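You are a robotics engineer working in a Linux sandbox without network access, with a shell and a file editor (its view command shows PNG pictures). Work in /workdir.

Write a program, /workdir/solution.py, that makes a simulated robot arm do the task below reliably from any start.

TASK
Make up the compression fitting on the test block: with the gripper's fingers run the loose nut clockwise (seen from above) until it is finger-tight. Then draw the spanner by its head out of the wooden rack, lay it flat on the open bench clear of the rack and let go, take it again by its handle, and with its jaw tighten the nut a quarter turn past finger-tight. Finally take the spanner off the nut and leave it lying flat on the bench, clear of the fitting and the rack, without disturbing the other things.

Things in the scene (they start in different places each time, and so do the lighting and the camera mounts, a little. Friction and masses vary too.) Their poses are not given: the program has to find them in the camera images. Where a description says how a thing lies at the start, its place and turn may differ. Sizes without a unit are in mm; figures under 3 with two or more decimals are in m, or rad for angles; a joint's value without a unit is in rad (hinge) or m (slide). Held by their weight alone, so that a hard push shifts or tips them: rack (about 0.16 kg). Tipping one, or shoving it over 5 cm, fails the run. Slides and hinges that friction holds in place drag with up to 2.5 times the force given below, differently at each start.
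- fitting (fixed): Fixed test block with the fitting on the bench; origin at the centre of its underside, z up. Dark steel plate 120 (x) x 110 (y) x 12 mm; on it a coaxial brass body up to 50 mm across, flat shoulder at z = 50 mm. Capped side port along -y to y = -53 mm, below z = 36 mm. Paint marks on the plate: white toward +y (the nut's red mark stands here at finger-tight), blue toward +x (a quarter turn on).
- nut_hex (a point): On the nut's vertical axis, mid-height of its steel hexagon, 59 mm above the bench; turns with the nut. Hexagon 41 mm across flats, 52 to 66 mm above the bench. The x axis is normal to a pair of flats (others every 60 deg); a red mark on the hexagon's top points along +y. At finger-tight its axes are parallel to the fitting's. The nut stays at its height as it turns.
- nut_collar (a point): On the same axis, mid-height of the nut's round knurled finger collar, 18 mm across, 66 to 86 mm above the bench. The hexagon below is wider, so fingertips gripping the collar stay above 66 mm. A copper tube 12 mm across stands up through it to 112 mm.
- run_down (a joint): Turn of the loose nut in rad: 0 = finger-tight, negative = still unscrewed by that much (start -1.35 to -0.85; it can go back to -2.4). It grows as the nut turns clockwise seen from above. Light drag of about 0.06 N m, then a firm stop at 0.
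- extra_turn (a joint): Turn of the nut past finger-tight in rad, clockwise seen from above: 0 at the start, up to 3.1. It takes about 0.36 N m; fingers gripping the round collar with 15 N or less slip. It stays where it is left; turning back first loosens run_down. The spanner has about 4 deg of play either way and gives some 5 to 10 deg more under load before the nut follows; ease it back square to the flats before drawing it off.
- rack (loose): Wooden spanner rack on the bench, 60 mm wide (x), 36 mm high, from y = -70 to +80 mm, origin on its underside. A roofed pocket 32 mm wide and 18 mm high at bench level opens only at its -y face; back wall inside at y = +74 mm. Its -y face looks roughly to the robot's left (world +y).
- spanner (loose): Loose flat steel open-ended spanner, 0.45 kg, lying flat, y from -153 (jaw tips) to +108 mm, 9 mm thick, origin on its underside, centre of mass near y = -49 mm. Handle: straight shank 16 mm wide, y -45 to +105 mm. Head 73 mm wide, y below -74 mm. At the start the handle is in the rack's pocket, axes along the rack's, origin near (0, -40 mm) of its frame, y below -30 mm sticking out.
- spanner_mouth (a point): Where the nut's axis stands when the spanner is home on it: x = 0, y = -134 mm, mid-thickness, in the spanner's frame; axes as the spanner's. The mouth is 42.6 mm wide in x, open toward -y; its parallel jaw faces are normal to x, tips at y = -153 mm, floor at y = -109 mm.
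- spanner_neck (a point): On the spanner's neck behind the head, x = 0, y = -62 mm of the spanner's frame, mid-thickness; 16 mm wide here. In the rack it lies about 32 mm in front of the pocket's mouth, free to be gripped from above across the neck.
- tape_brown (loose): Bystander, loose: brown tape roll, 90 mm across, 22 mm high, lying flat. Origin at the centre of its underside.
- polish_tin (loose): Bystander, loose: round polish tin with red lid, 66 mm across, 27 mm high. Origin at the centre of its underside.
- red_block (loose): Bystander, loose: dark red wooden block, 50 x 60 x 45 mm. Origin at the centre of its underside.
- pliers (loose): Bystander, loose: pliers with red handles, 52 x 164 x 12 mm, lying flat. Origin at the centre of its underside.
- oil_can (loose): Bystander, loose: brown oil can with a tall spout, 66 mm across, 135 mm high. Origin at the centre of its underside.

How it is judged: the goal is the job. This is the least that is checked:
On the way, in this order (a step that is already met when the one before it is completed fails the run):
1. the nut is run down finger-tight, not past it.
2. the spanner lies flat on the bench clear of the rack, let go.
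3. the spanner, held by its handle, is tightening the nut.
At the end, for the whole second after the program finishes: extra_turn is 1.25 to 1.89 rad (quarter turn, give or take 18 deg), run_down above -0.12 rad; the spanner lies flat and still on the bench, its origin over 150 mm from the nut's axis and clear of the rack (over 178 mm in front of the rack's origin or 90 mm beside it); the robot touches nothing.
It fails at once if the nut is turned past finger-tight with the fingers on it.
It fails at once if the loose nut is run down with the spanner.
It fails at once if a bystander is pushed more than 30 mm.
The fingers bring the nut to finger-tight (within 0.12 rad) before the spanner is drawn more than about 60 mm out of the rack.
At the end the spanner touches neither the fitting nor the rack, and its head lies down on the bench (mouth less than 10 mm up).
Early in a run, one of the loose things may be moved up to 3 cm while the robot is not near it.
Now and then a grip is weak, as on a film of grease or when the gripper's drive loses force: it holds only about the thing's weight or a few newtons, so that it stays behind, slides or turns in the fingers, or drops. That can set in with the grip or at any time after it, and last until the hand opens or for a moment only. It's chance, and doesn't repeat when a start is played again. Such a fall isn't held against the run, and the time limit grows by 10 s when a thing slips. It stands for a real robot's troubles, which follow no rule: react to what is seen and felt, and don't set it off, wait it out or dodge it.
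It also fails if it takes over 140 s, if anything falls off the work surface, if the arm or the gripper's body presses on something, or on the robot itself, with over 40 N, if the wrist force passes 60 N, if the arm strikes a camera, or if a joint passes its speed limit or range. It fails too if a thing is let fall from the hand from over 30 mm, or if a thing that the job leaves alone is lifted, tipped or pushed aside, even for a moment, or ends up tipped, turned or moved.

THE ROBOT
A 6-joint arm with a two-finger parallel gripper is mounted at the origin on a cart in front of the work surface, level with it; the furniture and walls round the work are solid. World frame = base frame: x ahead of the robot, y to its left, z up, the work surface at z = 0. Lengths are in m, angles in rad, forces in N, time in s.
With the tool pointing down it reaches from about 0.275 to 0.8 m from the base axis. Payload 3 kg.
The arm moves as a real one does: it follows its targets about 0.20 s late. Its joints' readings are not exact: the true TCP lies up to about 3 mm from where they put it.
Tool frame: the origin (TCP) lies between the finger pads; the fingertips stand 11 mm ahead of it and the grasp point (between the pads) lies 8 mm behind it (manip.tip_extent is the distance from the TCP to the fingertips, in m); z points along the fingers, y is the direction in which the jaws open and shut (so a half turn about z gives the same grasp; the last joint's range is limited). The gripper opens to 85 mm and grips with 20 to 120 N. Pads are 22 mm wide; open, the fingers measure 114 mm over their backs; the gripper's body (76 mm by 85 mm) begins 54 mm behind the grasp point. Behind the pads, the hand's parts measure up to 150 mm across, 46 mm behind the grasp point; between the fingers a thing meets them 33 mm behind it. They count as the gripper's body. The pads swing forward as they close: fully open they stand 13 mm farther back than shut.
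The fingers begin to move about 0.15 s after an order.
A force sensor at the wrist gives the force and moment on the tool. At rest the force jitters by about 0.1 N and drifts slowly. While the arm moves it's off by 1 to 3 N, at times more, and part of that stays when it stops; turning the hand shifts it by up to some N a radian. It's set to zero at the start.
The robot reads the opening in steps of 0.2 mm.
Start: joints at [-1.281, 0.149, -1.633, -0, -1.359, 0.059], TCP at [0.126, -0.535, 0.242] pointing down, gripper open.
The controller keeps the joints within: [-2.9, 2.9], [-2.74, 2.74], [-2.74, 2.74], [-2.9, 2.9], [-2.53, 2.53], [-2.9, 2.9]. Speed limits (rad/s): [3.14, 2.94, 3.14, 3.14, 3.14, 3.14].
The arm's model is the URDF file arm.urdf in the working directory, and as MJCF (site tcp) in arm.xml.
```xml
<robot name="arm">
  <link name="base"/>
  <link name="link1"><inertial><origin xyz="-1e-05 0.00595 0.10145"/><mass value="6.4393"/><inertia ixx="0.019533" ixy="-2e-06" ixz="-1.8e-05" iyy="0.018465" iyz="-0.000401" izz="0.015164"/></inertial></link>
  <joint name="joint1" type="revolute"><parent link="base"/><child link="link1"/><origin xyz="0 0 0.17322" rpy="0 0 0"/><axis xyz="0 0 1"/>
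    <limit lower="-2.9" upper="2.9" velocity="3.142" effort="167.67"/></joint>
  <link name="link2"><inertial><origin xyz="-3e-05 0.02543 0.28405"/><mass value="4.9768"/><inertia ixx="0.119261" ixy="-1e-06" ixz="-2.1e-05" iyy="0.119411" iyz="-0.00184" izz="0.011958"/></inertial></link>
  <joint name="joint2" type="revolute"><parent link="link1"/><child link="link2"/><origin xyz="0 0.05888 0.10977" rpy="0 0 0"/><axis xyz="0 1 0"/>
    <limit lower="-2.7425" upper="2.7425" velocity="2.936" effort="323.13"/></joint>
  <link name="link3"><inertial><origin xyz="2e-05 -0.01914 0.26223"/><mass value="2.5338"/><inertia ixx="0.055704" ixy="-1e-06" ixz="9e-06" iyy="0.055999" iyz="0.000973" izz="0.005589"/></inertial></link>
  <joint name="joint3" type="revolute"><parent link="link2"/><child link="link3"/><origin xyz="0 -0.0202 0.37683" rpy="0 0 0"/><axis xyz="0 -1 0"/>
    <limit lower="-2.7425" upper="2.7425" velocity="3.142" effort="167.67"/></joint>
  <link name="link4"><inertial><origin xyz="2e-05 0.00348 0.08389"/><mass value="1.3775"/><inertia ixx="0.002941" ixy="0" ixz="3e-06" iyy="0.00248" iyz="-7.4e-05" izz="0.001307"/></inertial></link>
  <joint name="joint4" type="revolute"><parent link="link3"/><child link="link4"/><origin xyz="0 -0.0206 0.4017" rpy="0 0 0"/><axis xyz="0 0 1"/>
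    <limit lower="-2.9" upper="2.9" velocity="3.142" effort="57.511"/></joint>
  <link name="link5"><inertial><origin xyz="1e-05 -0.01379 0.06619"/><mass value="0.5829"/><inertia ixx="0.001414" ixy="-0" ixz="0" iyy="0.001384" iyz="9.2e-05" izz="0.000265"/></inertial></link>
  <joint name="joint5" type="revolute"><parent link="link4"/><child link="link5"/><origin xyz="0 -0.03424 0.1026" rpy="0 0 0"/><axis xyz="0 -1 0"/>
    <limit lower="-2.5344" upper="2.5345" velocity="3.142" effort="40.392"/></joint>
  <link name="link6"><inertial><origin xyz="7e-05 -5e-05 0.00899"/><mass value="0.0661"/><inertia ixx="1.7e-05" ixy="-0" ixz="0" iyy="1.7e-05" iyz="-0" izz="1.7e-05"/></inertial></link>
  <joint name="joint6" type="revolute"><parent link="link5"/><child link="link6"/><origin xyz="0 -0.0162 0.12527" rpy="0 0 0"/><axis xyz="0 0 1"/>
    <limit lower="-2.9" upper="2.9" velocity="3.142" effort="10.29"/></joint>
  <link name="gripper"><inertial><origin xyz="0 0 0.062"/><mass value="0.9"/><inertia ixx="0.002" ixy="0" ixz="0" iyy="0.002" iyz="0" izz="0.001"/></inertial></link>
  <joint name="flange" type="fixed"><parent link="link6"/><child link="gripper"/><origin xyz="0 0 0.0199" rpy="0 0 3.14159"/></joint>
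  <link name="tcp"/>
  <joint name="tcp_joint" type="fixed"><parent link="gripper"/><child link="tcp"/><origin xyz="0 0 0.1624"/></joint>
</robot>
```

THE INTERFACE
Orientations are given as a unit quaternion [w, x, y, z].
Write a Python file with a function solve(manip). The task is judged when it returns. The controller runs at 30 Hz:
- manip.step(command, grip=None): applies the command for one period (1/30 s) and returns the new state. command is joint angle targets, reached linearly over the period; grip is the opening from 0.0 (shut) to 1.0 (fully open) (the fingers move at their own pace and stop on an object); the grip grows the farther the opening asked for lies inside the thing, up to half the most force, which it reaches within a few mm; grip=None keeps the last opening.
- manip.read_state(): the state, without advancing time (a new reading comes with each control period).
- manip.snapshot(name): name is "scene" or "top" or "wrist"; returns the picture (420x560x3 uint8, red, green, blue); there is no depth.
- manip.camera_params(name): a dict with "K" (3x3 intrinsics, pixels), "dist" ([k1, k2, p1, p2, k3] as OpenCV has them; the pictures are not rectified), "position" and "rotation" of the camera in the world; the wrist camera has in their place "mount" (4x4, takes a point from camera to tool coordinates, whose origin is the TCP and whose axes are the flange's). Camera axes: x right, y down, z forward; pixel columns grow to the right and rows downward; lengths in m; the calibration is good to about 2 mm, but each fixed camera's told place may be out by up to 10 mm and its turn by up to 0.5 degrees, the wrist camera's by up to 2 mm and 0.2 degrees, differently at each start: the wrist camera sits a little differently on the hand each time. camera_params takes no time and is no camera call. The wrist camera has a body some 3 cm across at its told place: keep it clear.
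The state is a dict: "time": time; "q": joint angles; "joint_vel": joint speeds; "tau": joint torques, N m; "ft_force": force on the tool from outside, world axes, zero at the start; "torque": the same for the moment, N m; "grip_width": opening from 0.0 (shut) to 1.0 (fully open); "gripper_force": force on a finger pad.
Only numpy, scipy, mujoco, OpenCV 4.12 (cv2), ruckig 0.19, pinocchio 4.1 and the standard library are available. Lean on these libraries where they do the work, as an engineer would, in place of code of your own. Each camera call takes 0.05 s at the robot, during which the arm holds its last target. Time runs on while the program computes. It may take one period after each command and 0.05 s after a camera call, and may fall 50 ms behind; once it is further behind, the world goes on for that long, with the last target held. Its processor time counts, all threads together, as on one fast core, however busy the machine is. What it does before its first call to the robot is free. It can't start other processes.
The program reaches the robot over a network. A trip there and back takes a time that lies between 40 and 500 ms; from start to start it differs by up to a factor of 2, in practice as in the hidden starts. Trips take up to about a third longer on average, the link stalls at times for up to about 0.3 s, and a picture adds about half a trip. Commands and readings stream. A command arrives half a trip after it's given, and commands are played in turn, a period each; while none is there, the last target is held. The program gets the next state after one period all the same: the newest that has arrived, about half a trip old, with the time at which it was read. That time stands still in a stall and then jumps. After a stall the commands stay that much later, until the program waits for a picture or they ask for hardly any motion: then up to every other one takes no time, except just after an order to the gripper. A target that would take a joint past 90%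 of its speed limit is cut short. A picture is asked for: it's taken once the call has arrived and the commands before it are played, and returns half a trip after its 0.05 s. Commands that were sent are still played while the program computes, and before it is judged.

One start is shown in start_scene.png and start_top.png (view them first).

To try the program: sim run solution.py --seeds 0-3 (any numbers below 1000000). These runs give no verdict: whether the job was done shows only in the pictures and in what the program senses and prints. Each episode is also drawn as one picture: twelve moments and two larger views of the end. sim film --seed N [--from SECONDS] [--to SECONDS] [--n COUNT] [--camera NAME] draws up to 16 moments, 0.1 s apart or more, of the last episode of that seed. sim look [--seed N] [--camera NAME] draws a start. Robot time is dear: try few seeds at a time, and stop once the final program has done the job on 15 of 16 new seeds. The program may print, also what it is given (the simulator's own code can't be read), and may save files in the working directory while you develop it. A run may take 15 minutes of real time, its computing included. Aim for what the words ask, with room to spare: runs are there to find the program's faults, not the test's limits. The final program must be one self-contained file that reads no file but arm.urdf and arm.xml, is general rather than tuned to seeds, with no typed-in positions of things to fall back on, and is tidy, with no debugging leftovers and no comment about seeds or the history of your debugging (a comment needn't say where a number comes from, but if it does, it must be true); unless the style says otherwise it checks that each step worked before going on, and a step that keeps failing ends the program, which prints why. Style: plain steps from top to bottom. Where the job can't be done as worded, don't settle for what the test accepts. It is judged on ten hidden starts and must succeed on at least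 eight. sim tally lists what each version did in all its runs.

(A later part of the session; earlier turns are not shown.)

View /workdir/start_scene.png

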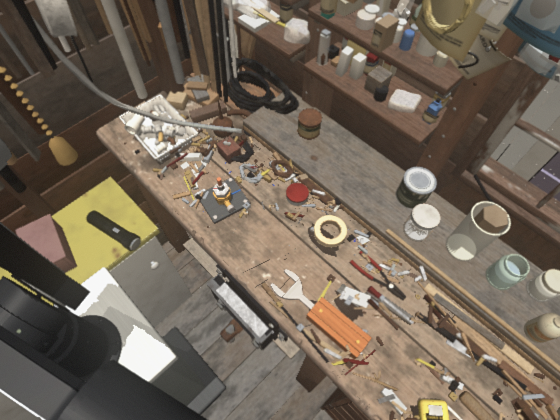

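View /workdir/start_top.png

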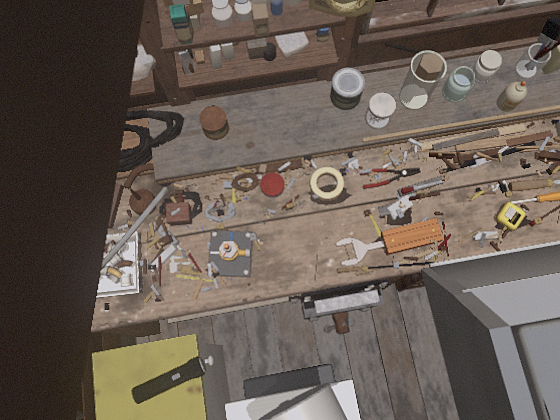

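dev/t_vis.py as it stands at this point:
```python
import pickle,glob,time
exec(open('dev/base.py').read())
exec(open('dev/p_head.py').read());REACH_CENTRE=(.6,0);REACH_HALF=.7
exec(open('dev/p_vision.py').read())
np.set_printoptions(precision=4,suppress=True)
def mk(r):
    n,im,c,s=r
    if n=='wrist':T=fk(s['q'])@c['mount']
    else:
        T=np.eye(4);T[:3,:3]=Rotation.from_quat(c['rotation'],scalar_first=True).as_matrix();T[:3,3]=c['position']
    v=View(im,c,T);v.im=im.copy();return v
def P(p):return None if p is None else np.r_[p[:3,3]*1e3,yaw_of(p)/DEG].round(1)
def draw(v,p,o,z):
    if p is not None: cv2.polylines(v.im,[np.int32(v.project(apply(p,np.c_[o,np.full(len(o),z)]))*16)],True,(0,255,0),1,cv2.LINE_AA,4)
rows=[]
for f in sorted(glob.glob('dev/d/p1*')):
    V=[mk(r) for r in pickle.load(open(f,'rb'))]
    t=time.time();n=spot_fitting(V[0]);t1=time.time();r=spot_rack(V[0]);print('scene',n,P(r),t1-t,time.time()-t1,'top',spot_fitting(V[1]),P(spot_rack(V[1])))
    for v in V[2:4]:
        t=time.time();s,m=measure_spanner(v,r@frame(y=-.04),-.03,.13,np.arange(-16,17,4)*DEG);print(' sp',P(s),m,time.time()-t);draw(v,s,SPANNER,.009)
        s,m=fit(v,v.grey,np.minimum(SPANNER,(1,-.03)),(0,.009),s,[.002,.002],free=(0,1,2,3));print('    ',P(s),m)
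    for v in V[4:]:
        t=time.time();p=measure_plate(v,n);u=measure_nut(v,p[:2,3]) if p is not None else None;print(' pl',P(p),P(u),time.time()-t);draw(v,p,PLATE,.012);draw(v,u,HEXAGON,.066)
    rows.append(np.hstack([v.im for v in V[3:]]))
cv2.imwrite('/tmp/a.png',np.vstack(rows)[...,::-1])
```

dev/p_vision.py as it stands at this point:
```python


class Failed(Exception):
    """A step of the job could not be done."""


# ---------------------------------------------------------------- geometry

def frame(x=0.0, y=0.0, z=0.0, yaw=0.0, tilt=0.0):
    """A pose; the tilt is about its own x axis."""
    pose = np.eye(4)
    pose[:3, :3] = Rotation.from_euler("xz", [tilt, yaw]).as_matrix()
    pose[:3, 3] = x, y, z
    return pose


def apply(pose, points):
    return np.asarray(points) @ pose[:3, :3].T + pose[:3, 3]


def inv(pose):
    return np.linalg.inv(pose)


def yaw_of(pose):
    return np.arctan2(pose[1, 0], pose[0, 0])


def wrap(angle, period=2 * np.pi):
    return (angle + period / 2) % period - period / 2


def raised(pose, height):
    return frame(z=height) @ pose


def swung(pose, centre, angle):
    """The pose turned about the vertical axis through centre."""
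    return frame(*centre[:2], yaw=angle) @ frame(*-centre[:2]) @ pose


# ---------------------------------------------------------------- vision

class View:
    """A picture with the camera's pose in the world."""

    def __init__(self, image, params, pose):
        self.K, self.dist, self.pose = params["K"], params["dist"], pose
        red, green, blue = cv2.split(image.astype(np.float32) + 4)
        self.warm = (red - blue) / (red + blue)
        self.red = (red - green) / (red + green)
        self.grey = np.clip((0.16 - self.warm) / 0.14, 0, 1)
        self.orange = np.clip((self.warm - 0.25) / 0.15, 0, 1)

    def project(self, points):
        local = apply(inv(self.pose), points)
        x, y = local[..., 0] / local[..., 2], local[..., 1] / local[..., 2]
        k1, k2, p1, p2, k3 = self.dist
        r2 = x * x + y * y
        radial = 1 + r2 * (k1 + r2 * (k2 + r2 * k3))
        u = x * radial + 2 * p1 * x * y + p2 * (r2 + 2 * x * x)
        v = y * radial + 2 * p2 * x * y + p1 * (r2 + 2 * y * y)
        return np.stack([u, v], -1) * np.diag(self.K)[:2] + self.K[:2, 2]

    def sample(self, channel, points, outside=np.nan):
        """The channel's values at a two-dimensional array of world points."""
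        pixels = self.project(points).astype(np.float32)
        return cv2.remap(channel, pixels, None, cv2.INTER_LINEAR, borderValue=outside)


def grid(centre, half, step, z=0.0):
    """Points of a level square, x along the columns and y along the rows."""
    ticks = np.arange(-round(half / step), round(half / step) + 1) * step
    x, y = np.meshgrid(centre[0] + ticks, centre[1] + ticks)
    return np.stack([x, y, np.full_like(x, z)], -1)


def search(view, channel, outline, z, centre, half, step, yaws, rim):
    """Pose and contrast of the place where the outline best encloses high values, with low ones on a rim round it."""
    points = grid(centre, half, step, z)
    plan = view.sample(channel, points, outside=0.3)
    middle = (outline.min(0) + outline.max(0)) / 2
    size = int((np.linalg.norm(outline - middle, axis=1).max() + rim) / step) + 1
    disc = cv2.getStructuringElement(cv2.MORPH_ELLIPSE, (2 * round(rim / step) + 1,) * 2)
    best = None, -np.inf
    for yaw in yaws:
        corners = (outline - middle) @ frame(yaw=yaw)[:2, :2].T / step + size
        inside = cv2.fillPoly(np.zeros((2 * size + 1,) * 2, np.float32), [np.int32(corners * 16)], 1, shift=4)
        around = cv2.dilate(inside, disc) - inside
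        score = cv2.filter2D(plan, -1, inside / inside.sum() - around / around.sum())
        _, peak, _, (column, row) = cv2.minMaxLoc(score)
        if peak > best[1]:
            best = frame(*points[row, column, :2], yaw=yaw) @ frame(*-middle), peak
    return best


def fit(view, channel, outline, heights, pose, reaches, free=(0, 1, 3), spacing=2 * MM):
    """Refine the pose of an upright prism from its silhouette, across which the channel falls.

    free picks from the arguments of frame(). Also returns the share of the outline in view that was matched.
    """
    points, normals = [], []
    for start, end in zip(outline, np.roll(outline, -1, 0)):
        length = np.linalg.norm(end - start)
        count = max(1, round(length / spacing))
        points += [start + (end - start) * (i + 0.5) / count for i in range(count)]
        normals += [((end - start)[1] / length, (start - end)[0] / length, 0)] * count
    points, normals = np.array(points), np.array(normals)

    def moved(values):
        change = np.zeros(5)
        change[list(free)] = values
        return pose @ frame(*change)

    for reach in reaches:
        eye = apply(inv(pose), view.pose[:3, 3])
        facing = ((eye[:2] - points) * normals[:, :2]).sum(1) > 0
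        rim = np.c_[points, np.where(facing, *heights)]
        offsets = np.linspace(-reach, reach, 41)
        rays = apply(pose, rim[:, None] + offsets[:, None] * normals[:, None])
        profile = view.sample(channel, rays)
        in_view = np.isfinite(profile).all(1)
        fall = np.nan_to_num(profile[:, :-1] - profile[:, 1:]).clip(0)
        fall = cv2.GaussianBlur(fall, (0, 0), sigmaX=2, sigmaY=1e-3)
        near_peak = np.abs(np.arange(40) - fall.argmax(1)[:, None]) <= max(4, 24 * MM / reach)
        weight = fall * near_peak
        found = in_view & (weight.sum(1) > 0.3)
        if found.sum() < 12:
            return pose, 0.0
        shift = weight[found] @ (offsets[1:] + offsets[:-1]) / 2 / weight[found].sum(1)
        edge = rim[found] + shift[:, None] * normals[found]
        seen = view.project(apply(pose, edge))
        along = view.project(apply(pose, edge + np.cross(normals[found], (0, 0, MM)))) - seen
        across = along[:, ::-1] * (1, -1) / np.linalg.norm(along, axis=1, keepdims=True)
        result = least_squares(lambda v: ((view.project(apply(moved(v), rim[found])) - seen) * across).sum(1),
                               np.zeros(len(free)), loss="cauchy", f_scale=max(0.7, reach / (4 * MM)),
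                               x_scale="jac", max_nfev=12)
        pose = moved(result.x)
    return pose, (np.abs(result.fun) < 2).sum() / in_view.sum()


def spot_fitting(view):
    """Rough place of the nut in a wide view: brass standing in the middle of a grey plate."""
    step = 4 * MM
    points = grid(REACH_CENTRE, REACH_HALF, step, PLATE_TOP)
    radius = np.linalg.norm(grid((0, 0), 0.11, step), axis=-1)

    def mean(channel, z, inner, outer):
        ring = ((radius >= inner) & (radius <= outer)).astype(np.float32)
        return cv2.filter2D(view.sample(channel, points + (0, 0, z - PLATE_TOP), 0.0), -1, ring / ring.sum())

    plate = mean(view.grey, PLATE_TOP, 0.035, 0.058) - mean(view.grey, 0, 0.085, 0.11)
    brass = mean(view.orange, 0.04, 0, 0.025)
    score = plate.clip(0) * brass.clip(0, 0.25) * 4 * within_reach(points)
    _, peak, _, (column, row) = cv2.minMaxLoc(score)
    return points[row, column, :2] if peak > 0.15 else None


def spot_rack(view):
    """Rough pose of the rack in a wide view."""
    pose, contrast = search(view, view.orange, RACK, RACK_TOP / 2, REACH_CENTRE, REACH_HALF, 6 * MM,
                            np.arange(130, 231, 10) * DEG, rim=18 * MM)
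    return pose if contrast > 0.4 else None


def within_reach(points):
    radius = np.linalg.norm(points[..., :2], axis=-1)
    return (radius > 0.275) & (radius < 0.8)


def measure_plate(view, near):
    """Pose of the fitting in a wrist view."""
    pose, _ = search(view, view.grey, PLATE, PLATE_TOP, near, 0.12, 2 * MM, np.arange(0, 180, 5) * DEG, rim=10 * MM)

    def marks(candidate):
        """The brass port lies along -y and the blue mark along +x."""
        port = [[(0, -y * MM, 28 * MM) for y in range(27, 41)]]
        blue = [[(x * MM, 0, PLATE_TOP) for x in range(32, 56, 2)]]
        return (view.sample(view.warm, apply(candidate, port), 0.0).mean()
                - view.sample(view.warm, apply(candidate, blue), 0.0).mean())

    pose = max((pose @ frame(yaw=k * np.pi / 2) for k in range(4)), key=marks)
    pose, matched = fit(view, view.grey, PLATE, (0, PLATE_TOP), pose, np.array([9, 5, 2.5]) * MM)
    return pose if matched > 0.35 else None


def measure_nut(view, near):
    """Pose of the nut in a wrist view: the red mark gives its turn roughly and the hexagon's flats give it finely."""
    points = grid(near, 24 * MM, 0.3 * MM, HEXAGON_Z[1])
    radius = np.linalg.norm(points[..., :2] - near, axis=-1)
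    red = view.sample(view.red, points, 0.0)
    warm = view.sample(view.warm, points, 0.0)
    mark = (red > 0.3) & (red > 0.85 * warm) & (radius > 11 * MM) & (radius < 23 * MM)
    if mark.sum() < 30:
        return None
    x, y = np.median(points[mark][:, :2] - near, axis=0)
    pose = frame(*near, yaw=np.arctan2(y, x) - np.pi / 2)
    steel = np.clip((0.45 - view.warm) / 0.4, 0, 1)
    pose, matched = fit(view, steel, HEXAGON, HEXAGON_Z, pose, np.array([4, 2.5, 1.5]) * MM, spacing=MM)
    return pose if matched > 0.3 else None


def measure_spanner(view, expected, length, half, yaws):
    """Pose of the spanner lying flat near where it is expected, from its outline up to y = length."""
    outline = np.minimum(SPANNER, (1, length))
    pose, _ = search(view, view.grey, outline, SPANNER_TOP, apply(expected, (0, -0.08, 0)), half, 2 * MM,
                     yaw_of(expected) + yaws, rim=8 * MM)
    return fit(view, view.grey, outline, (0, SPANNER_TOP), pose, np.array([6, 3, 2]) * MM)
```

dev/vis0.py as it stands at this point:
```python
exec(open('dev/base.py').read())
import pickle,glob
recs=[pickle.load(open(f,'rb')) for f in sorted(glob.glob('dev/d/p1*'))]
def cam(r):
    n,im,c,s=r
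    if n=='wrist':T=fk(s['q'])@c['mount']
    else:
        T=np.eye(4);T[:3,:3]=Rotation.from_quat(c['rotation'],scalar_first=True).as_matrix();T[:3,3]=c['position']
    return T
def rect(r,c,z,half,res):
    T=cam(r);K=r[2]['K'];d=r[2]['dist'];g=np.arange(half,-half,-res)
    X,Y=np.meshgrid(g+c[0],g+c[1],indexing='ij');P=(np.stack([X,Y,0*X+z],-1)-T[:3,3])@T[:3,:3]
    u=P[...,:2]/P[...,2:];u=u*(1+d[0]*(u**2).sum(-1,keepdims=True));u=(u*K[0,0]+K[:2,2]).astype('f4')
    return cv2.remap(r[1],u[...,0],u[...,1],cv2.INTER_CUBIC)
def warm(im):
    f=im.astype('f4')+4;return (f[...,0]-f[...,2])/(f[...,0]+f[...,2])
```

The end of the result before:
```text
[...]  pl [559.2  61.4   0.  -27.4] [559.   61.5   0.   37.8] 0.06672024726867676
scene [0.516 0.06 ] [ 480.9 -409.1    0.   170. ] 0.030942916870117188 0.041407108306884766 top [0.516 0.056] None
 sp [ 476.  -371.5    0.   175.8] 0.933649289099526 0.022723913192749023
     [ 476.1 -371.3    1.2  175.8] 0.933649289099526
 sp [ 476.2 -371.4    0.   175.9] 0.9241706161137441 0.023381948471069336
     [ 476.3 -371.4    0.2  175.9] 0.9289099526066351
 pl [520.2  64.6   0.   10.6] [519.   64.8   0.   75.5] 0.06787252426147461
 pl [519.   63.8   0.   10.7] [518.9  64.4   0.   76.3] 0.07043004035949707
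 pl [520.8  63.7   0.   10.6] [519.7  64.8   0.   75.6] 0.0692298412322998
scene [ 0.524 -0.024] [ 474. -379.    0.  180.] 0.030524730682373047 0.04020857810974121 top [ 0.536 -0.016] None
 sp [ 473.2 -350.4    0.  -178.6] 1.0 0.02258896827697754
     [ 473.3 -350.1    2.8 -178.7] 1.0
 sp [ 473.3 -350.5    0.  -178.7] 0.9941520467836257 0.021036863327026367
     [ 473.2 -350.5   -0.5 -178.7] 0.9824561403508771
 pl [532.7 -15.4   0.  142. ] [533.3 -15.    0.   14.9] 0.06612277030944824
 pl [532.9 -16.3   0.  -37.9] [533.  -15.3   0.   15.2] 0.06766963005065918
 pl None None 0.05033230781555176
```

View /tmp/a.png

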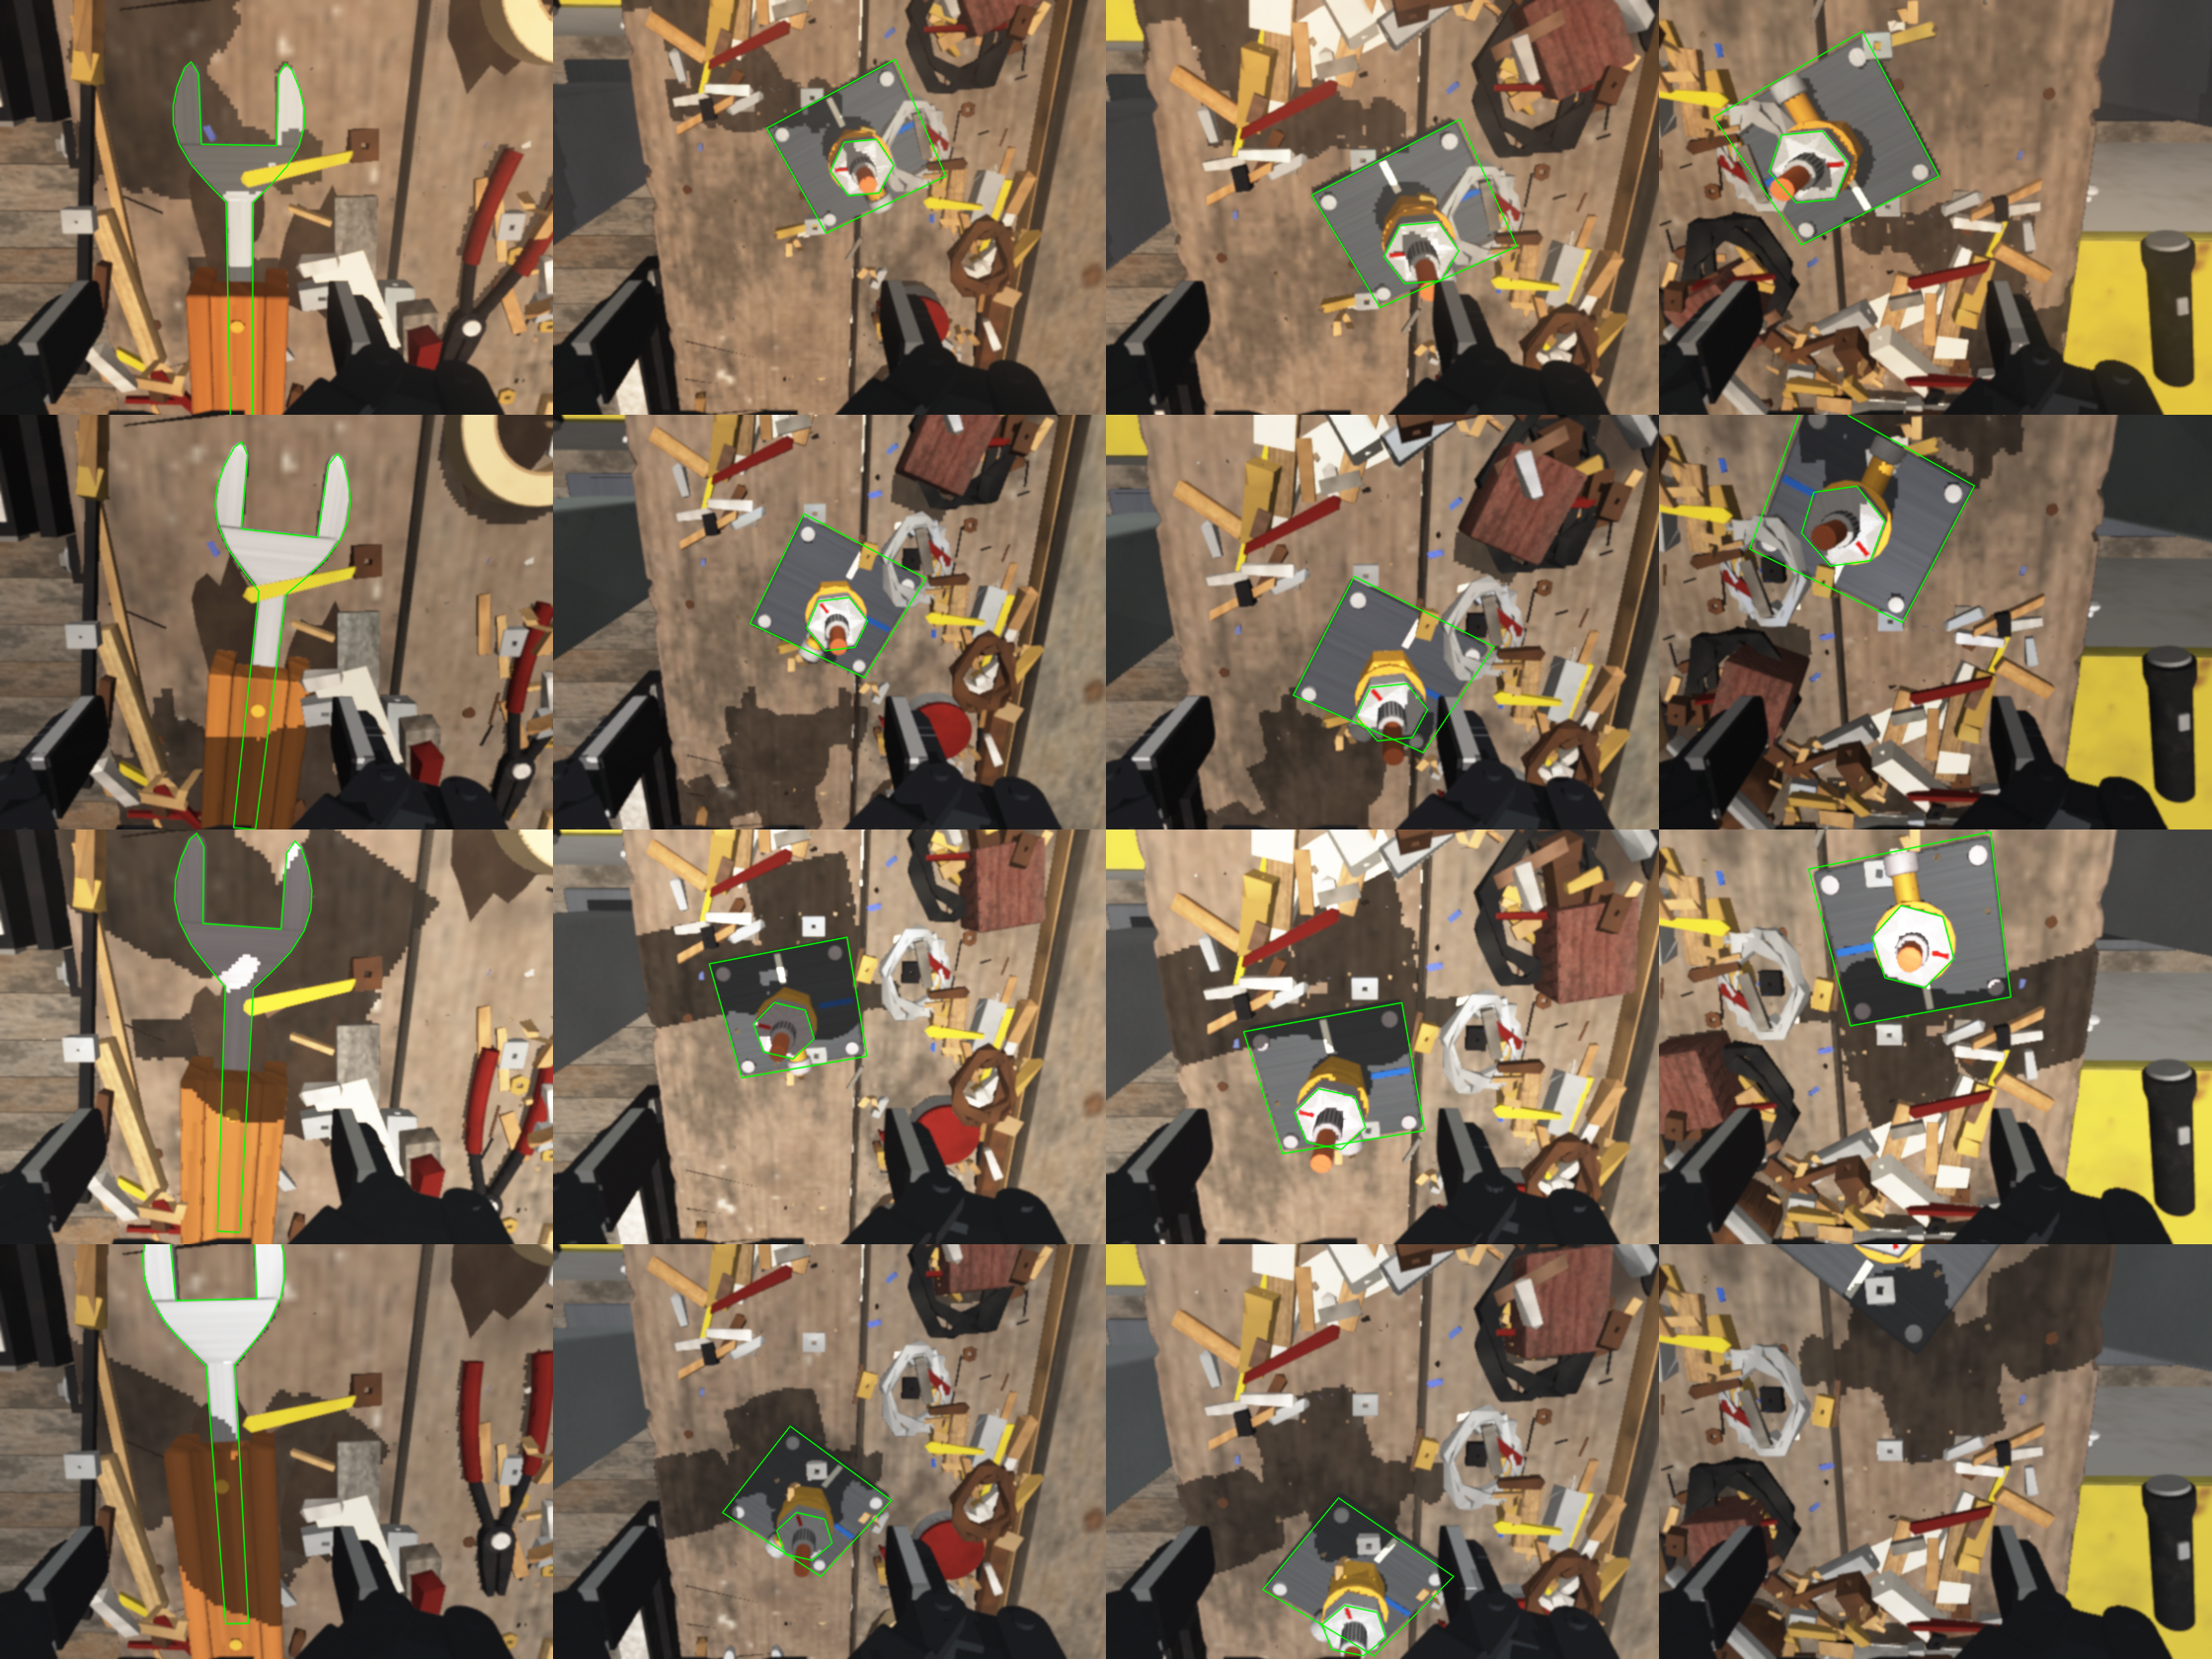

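```bash
cd /workdir; mkdir -p dev/looks; for s in $(seq 1 30); do f=$(sim look --seed $s --camera scene | awk '{print $2}'); mv $f dev/looks/s$s.png; done
cat > dev/survey.py <<'E'
src=open('dev/t_vis.py').read().split('rows=[]')[0];exec(src)
R=pickle.load(open(sorted(glob.glob('dev/d/p1*'))[0],'rb'))[0]
ref=mk(R);sift=cv2.SIFT_create()
g=grid((.5,-.1),.55,.001)[::-1,::-1].transpose(1,0,2).copy()
def plan(im):return ref.sample(im,g,0)
k0,d0=sift.detectAndCompute(plan(R[1]),None)
out=[]
for s in range(1,31):
    im=cv2.imread(f'dev/looks/s{s}.png')[...,::-1].copy();p=plan(im)
    k,d=sift.detectAndCompute(p,None);m=[a for a,b in cv2.BFMatcher().knnMatch(d,d0,k=2) if a.distance<.75*b.distance]
    m=[a for a in m if 280<k0[a.trainIdx].pt[1]<690]
    H,_=cv2.findHomography(np.float32([k[a.queryIdx].pt for a in m]),np.float32([k0[a.trainIdx].pt for a in m]),cv2.RANSAC,3)
    w=cv2.warpPerspective(p,H,(1101,1101))[300:720,130:1030];w=cv2.resize(w,None,fx=.5,fy=.5,interpolation=cv2.INTER_AREA);cv2.putText(w,str(s),(5,200),0,.7,(0,255,0),2);out.append(w)
cv2.imwrite('/tmp/a.png',np.vstack([np.hstack(out[i:i+5]) for i in range(0,30,5)])[...,::-1])
E
python dev/survey.py
```

View /tmp/a.png

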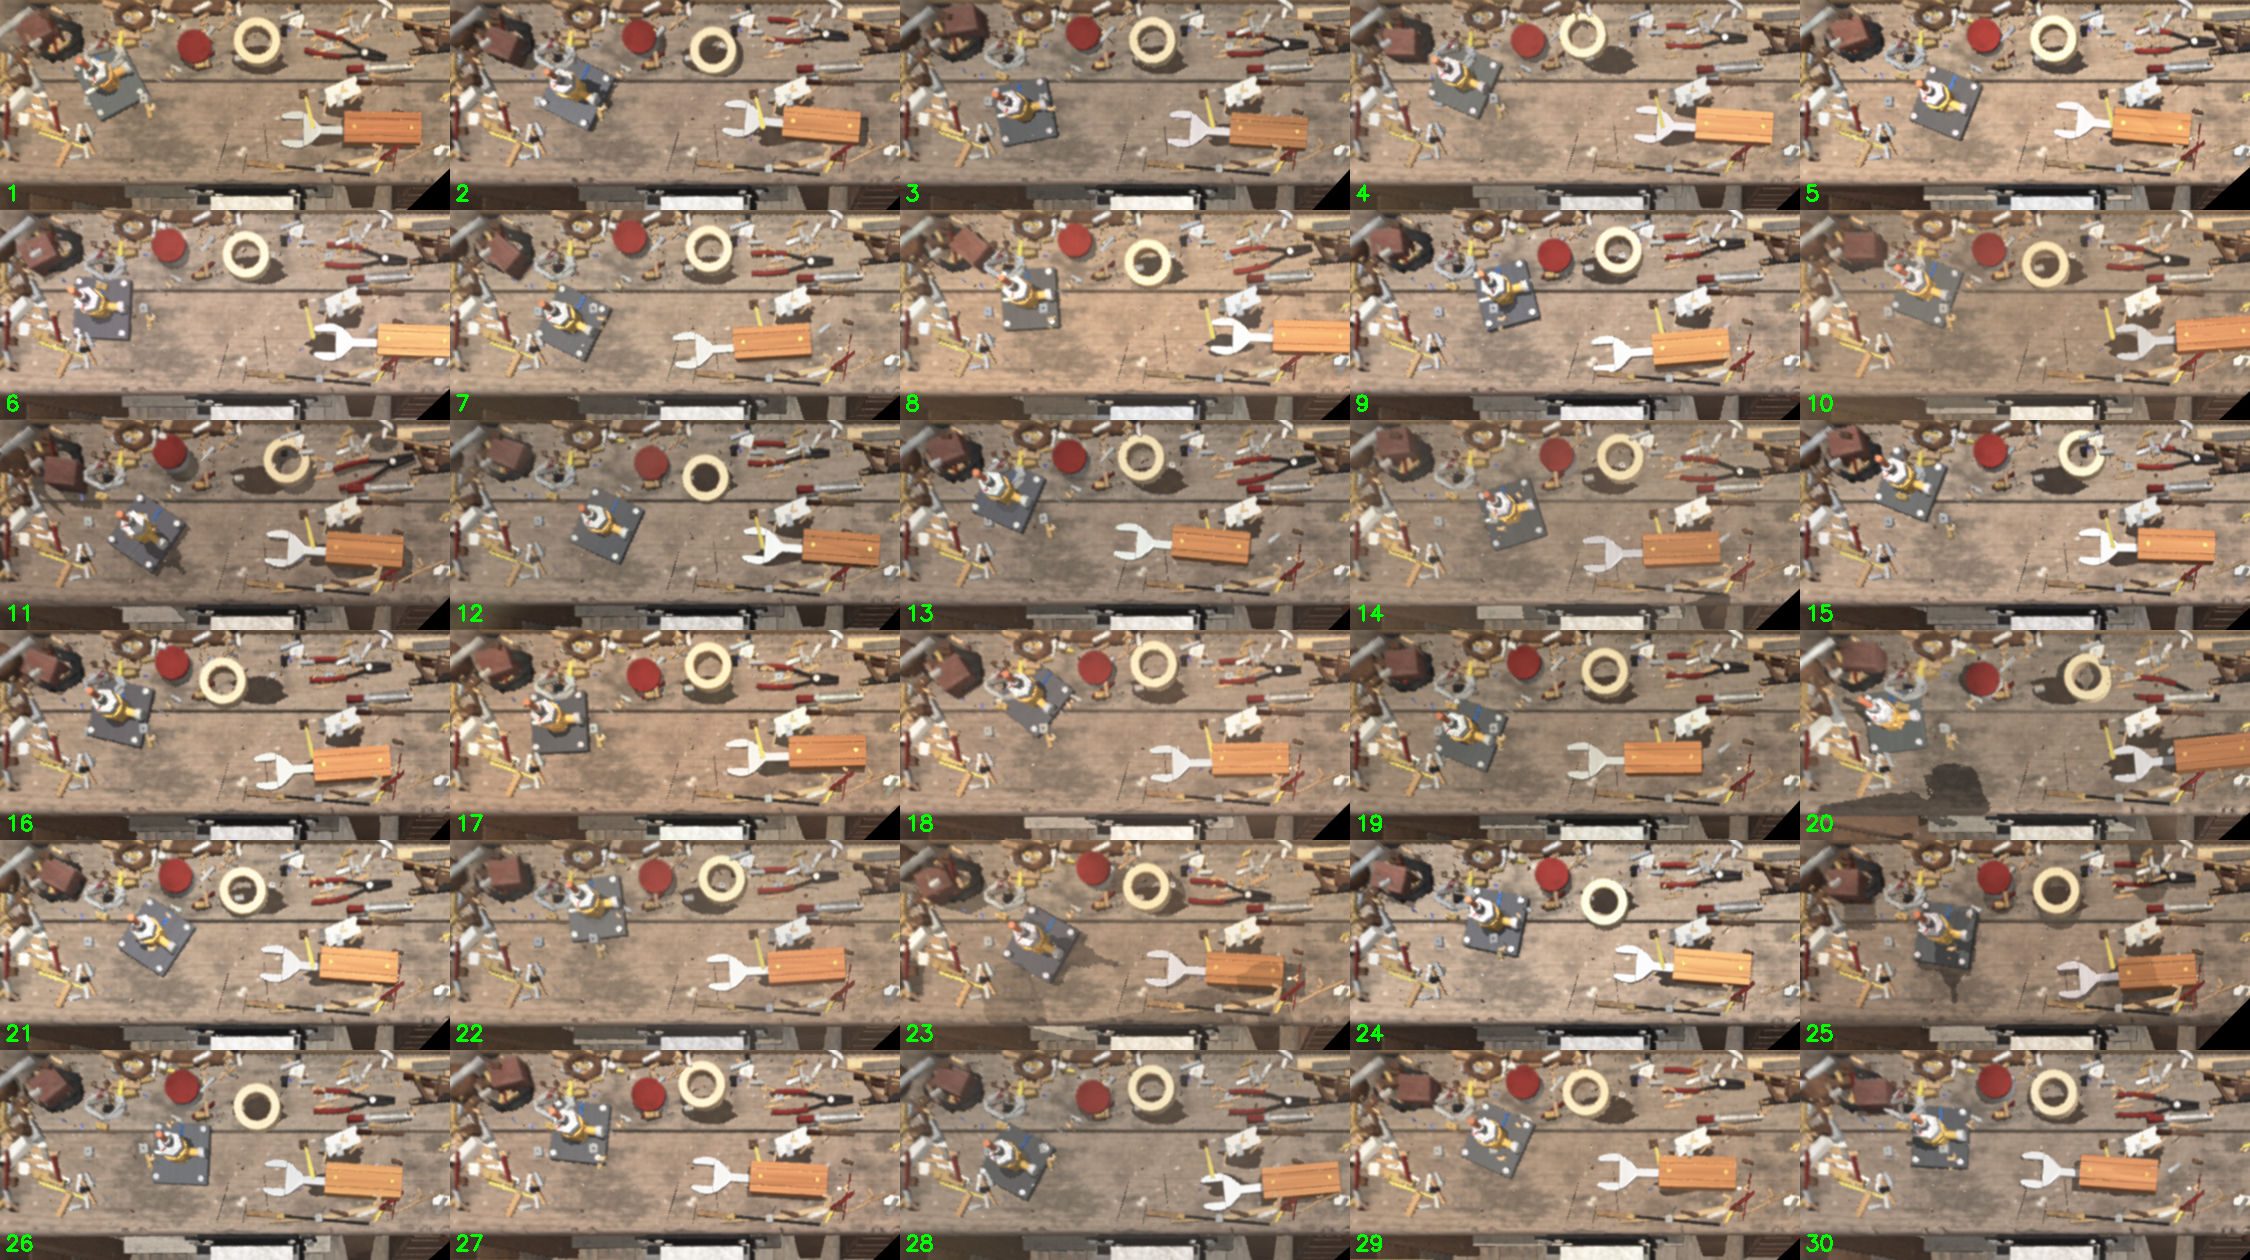

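```bash
cd /workdir; python - <<'E'
s=open('dev/p_vision.py').read()
a=s.index('def measure_plate');b=s.index('def measure_nut')
s=s[:a]+s[b:]
s=s.replace('''def measure_spanner''','''def measure_fitting(view, near):
    """Poses of the plate and of the nut, still loose, in a wrist view."""
    plate, _ = search(view, view.grey, PLATE, PLATE_TOP, near, 0.11, 2 * MM, np.arange(0, 180, 5) * DEG, rim=10 * MM)
    nut = measure_nut(view, plate[:2, 3])
    if nut is None:
        return None
    # The plate looks much the same every quarter turn; the nut's mark tells which it is.
    expected = yaw_of(nut) - START_SLACK
    plate = frame(*nut[:2, 3], yaw=expected + wrap(yaw_of(plate) - expected, np.pi / 2))
    plate, matched = fit(view, view.grey, PLATE, (0, PLATE_TOP), plate, np.array([9, 5, 2.5]) * MM)
    return (plate, nut) if matched > 0.3 else None


def measure_spanner''')
open('dev/p_vision.py','w').write(s)
E
cat >> dev/p_head.py <<'E'
START_SLACK = 1.1                       # about how far the nut is unscrewed at the start

# The robot.
REACH_CENTRE, REACH_HALF = (0.8, 0.0), 0.7   # a square that holds what the arm reaches ahead of it
FULL_OPENING = 85 * MM
E
cat > dev/p_robot.py <<'E'


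# ---------------------------------------------------------------- the robot

class Robot:
    """Moves, grips, feels and looks. Poses are those of the TCP unless they are said to be another's."""

    def __init__(self, manip):
        self.manip = manip
        self.model = mujoco.MjModel.from_xml_path("arm.xml")
        self.data = mujoco.MjData(self.model)
        self.state = manip.read_state()
        self.recent = deque([self.state], maxlen=5)
        self.q = np.array(self.state["q"])
        self.opening = FULL_OPENING
        self.mount = np.array(manip.camera_params("wrist")["mount"])

    def forward(self, q):
        self.data.qpos[:] = q
        mujoco.mj_kinematics(self.model, self.data)
        pose = np.eye(4)
        pose[:3, :3], pose[:3, 3] = self.data.site("tcp").xmat.reshape(3, 3), self.data.site("tcp").xpos
        return pose

    def inverse(self, pose, q):
        jacobian = np.zeros((6, 6))
        for _ in range(60):
            now = self.forward(q)
            error = np.r_[pose[:3, 3] - now[:3, 3], Rotation.from_matrix(pose[:3, :3] @ now[:3, :3].T).as_rotvec()]
            if np.abs(error).max() < 1e-6:
                return q
            mujoco.mj_comPos(self.model, self.data)
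            mujoco.mj_jacSite(self.model, self.data, jacobian[:3], jacobian[3:], 0)
            change = np.linalg.solve(jacobian, error)
            q = q + change * min(1, 0.3 / np.abs(change).max())
        raise Failed(f"the arm cannot reach {pose[:3, 3].round(3)}")

    @property
    def target(self):
        return self.forward(self.q)

    @property
    def pose(self):
        return self.forward(self.state["q"])

    def felt(self, name):
        """A reading, averaged over the last few periods."""
        return np.mean([state[name] for state in self.recent], axis=0)

    @property
    def width(self):
        return self.state["grip_width"] * FULL_OPENING

    def step(self, q=None):
        if q is not None:
            if np.any(np.abs(q) > self.model.jnt_range[:, 1] - 0.02):
                raise Failed("a joint would leave its range")
            self.q = q
        self.state = self.manip.step(self.q, self.opening / FULL_OPENING)
        self.recent.append(self.state)

    def wait(self, seconds):
        """Hold the target while that much time passes in the readings."""
        end = self.state["time"] + seconds
        while self.state["time"] < end:
            self.step()

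    def settle(self, tolerance=0.5 * MM):
        """Wait for the arm to arrive, or to come to rest against something."""
        start = self.state["time"]
        while self.state["time"] < start + 2:
            self.step()
            error = inv(self.target) @ self.pose - np.eye(4)
            near = np.linalg.norm(error[:3, 3]) < tolerance and np.abs(error[:3, :3]).max() < 8 * tolerance
            if near or (self.state["time"] > start + 1 and np.abs(self.felt("joint_vel")).max() < 0.004):
                return

    @staticmethod
    def ramp(speed, acceleration):
        """Fractions from 0 to 1, one a period, within the limits given in fractions per second."""
        limits, trajectory = InputParameter(1), Trajectory(1)
        limits.current_position, limits.target_position = [0.0], [1.0]
        limits.max_velocity, limits.max_acceleration, limits.max_jerk = [speed], [acceleration], [8 * acceleration]
        Ruckig(1).calculate(limits, trajectory)
        times = np.arange(PERIOD, trajectory.duration, PERIOD)
        return [trajectory.at_time(t)[0][0] for t in times] + [1.0]

    def travel(self, pose):
        """A quick move through free space, straight in the joints."""
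        start = self.q
        goal = self.inverse(pose, start)
        goal = np.r_[goal[:5], wrap(goal[5])]
        span = max((np.abs(goal - start) / (1, 1, 1, 1, 1, 1.8)).max(), 1e-3)
        for s in self.ramp(1.2 / span, 2.5 / span):
            self.step(start + s * (goal - start))

    def follow(self, path, speed, acceleration=0.5, stop=None):
        """Run along path(0 to 1), counting a radian as 0.1 m. False if stop() cut it short."""
        poses = [path(s) for s in np.linspace(0, 1, 11)]
        steps = [inv(a) @ b for a, b in zip(poses, poses[1:])]
        length = 10 * max(max(np.linalg.norm(d[:3, 3]), 0.1 * Rotation.from_matrix(d[:3, :3]).magnitude(), 1e-5)
                          for d in steps)
        for s in self.ramp(speed / length, acceleration / length):
            self.step(self.inverse(path(s), self.q))
            if stop and stop():
                return False
        return True

    def line(self, goal, speed, acceleration=0.5, stop=None):
        start = self.target
        turn = Rotation.from_matrix(goal[:3, :3] @ start[:3, :3].T).as_rotvec()

        def path(s):
            pose = start + s * (goal - start)
            pose[:3, :3] = Rotation.from_rotvec(s * turn).as_matrix() @ start[:3, :3]
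            return pose

        return self.follow(path, speed, acceleration, stop)

    def look(self, name="wrist"):
        if name == "wrist":
            self.settle(0.8 * MM)
        image, params = self.manip.snapshot(name), self.manip.camera_params(name)
        self.state = self.manip.read_state()
        if name == "wrist":
            return View(image, params, self.pose @ self.mount)
        pose = frame(*params["position"])
        pose[:3, :3] = Rotation.from_quat(params["rotation"], scalar_first=True).as_matrix()
        return View(image, params, pose)


def hand(x, y, z, yaw):
    """The TCP pointing down, with the camera's side toward yaw."""
    return frame(x, y, z, yaw, np.pi)
E
cat > dev/p_log.py <<'E'


import pickle, time as _time
_solve = solve
class _Tap:
    def __init__(s, m): s.m=m; s.log=[]; s.pics=[]; s.tip_extent=m.tip_extent
    def step(s,q,g=None): r=s.m.step(q,g); s.log.append((np.array(q),g,r)); return r
    def read_state(s): return s.m.read_state()
    def camera_params(s,n): return s.m.camera_params(n)
    def snapshot(s,n): im=s.m.snapshot(n); s.pics.append((n,im,s.m.camera_params(n),s.m.read_state())); return im
def solve(m):
    global TAP
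    TAP=t=_Tap(m)
    try: _solve(t)
    finally:
        f=f'dev/d/r_{int(_time.time()*1e3)%10**8}.pkl'; print(f); pickle.dump((t.log,t.pics),open(f,'wb'))
def D(*a): print(f'[{TAP.m.read_state()["time"]:.1f}]',*a)
def P(p):return None if p is None else np.r_[p[:3,3]*1e3,yaw_of(p)/DEG,np.arcsin(p[2,1])/DEG].round(1)
np.set_printoptions(suppress=True,linewidth=200,precision=3)
E
cat > dev/p_exp.py <<'E'

def over_nut(c,yaw): return hand(*c,.135,yaw)@frame(-.062,-.02)
def solve(m):
    r=Robot(m);v=r.look('scene');near=spot_fitting(v);rack=spot_rack(v)
    r.line(raised(r.target,0),.1)
    res=[]
    for yaw in (-np.pi/2,np.pi/2):
        r.travel(over_nut(near,yaw));p,n=measure_fitting(r.look(),near);D(P(p),P(n));res.append((p,n));near=n[:2,3]
    c=(res[0][1][:2,3]+res[1][1][:2,3])/2
    r.mount=frame(*(r.target[:2,:2].T@(c-near)))@r.mount
    py=(yaw_of(res[0][0])+yaw_of(res[1][0]))/2;slack=(yaw_of(res[0][1])+yaw_of(res[1][1]))/2-py;D('slack',slack)
    r.opening=.034
    r.line(hand(*c,.135,np.pi/2),.2);r.line(hand(*c,.082,np.pi/2),.1);r.opening=.021;r.settle();r.wait(.5)
    f0=r.felt('ft_force');t0=r.felt('torque')
    for o in np.arange(.020,.008,-.0005):
        r.opening=o;r.wait(.6);D(round(o*1e3,1),round(r.width*1e3,2),r.felt('gripper_force').round(1),r.felt('ft_force')-f0,r.felt('torque')-t0)
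        if r.felt('gripper_force')>11:break
    s=r.target;r.follow(lambda u:swung(s,c,-u*(slack+.05)),.05);r.settle();r.wait(.3)
    r.opening=.034;r.wait(.7);r.line(raised(r.target,.053),.15);r.line(over_nut(c,yaw_of(r.target)),.2)
    n=measure_nut(r.look(),c);D(P(n),yaw_of(n)-py)
    sp=rack@frame(y=-.04);G=lambda y,z:frame(0,y,z,-np.pi/2,np.pi)
    r.travel(sp@G(-.05,.12));sp,mm=measure_spanner(r.look(),sp,-.03,.13,np.arange(-16,17,4)*DEG);D(P(sp),mm)
    r.line(sp@G(-.06,.018),.15);r.settle();f0=r.felt('ft_force')
    for z in np.arange(.014,.002,-.001):
        r.line(sp@G(-.06,z),.02);r.wait(.8);D(z,r.pose[2,3],r.felt('ft_force')-f0)
        if (r.felt('ft_force')-f0)[2]>10:break
    r.line(sp@G(-.06,z+.004),.02);r.wait(.5);r.opening=0;r.wait(1.2);D(r.width,r.felt('gripper_force'),r.felt('ft_force')-f0);r.look()
    r.line(raised(r.target,.004),.02);r.wait(1);D(r.width,r.felt('gripper_force'),r.felt('ft_force')-f0);r.look()
    r.line(raised(r.target,-.004),.02);r.wait(1)
E
cat dev/p_head.py dev/p_vision.py dev/p_robot.py dev/p_exp.py dev/p_log.py > dev/exp.py; sim run dev/exp.py --seeds 1-2
cat > dev/plot.py <<'E'
import sys,pickle
exec(open('dev/base.py').read())
np.set_printoptions(suppress=True,linewidth=220,precision=2)
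log,pics=pickle.load(open(sys.argv[1],'rb'));a,b=map(float,sys.argv[2:4]);n=int(sys.argv[4])
for q,g,s in log[::n]:
    if a<=s['time']<=b:
        C=fk(q);T=fk(s['q']);y=lambda T:np.degrees(np.arctan2(T[1,0],T[0,0]))
        F=T[:3,:3].T@s['ft_force'];M=T[:3,:3].T@s['torque']
        print(f"{s['time']:6.2f} cmd {C[0,3]*1e3:6.1f} {C[1,3]*1e3:6.1f} {C[2,3]*1e3:5.1f} {y(C):6.1f} | {T[0,3]*1e3:6.1f} {T[1,3]*1e3:6.1f} {T[2,3]*1e3:5.1f} {y(T):6.1f} | g {g*85:4.1f} {s['grip_width']*85:4.1f} {s['gripper_force']:5.1f} | F {F[0]:6.2f} {F[1]:6.2f} {F[2]:6.2f} M {M[0]:6.3f} {M[1]:6.3f} {M[2]:6.3f}")
E
```

```text
seed 1: ran (44.53 s, 0.24 s of it while the program computed)
  peaks (forces smoothed over 0.04 s; joint_speed as a share of its limit): {'wrist_N': 31.57, 'joint_speed': 0.68}
  printed:
    [4.1] [583.3  92.3   0.   27.5   0. ] [581.3  93.4   0.   95.4   0. ]
    [7.8] [579.7  91.2   0.   27.5   0. ] [577.7  91.4   0.   95.6   0. ]
    [7.8] slack 1.186907770293996
    [11.4] 20.0 20.0 0.0 [ 0.019  0.    -0.048] [ 0.002  0.003 -0.001]
    [12.0] 19.5 19.46 0.0 [ 0.024 -0.034 -0.053] [-0.003  0.001 -0.001]
    [12.6] 19.0 18.92 0.0 [ 0.029  0.002 -0.03 ] [0.001 0.004 0.   ]
    [13.2] 18.5 18.56 0.0 [ 0.035 -0.035 -0.025] [0.001 0.005 0.001]
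    [13.9] 18.0 18.02 0.0 [ 0.045 -0.034 -0.023] [-0. -0.  0.]
    [14.5] 17.5 17.65 4.3 [ 0.561 -0.034  0.468] [-0.002 -0.109  0.   ]
    [15.1] 17.0 17.29 13.0 [ 0.574 -0.083  1.893] [-0.006 -0.095 -0.001]
    [22.5] [579.3  92.1   0.   27.6   0. ] 0.0018313923331313986
    [25.6] [ 481.3 -397.5    0.   178.9    0. ] 0.909952606635071
    [28.7] 0.014 0.014056957638720863 [ 0.076 -0.186  0.022]
    [29.7] 0.013000000000000001 0.012920346998638255 [-0.009 -0.106  0.132]
    [30.8] 0.012000000000000002 0.011451255677696004 [0.111 0.109 0.105]
    [31.8] 0.011000000000000003 0.010529463572057363 [-0.012  0.02   0.043]
    [32.8] 0.010000000000000004 0.009569843456791183 [-0.125 -0.007  1.21 ]
    [33.8] 0.009000000000000005 0.009494129266832602 [-0.133  0.398  7.855]
    [34.8] 0.008000000000000005 0.0094874997779468 [-2.107  2.074 14.409]
    [37.0] 0.014051873536299768 65.77351503648242 [-2.89   4.843 27.533]
    [39.9] 0.014051873536299768 61.72027495095972 [ 4.084 -2.268  9.398]
    dev/d/r_19674646.pkl
seed 2: ran (45.28 s, 0.27 s of it while the program computed)
  peaks (forces smoothed over 0.04 s; joint_speed as a share of its limit): {'wrist_N': 34.73, 'joint_speed': 0.68}
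  printed:
    [4.0] [559.9  61.5   0.  -27.7   0. ] [558.7  62.    0.   37.6   0. ]
    [7.8] [561.   59.3   0.  -27.5   0. ] [559.5  58.5   0.   37.7   0. ]
    [7.8] slack 1.1390844793381816
    [11.4] 20.0 20.0 0.0 [-0.046 -0.107 -0.026] [ 0.001  0.001 -0.001]
    [12.1] 19.5 19.46 0.0 [ 0.004 -0.146 -0.025] [-0.     0.002 -0.002]
    [12.8] 19.0 18.92 0.0 [-0.007 -0.134 -0.03 ] [-0.     0.003 -0.005]
    [13.4] 18.5 18.56 0.0 [-0.003 -0.171 -0.034] [-0.001 -0.002 -0.001]
    [14.0] 18.0 18.02 0.0 [-0.024 -0.127 -0.027] [ 0.002  0.001 -0.002]
    [14.6] 17.5 17.65 3.2 [-0.594 -0.119  0.665] [-0.001  0.111 -0.006]
    [15.2] 17.0 17.29 10.0 [-1.138 -0.071  1.997] [-0.002  0.208 -0.004]
    [15.8] 16.5 16.93 21.3 [-1.541 -0.075  4.024] [-0.005  0.28  -0.   ]
    [23.2] [559.   60.2   0.  -27.4   0. ] 0.0035127312559823376
    [26.1] [ 492.3 -380.9    0.   173.7    0. ] 0.8862559241706162
    [29.4] 0.014 0.014055731985624709 [-0.019 -0.167  0.047]
    [30.4] 0.013000000000000001 0.01291368264255005 [-0.013 -0.061  0.074]
    [31.4] 0.012000000000000002 0.011716920284563642 [ 0.132 -0.136  0.154]
    [32.5] 0.011000000000000003 0.010494623718456164 [ 0.004  0.045 -0.108]
    [33.5] 0.010000000000000004 0.009569889299167578 [-0.247  0.147  1.327]
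    [34.6] 0.009000000000000005 0.009490662612476025 [-2.025  1.667  4.636]
    [35.6] 0.008000000000000005 0.009480118551611044 [-3.134  7.048 15.84 ]
    [37.8] 0.013871721311475411 76.33262424194254 [-5.427  7.819 30.999]
    [40.8] 0.013871721311475411 69.17222491535358 [3.563 0.917 9.103]
    dev/d/r_19675036.pkl
seed 1 drawn, picture: /workdir/pics/film_7_1.png
seed 2 drawn, picture: /workdir/pics/film_7_2.png
2 run
```

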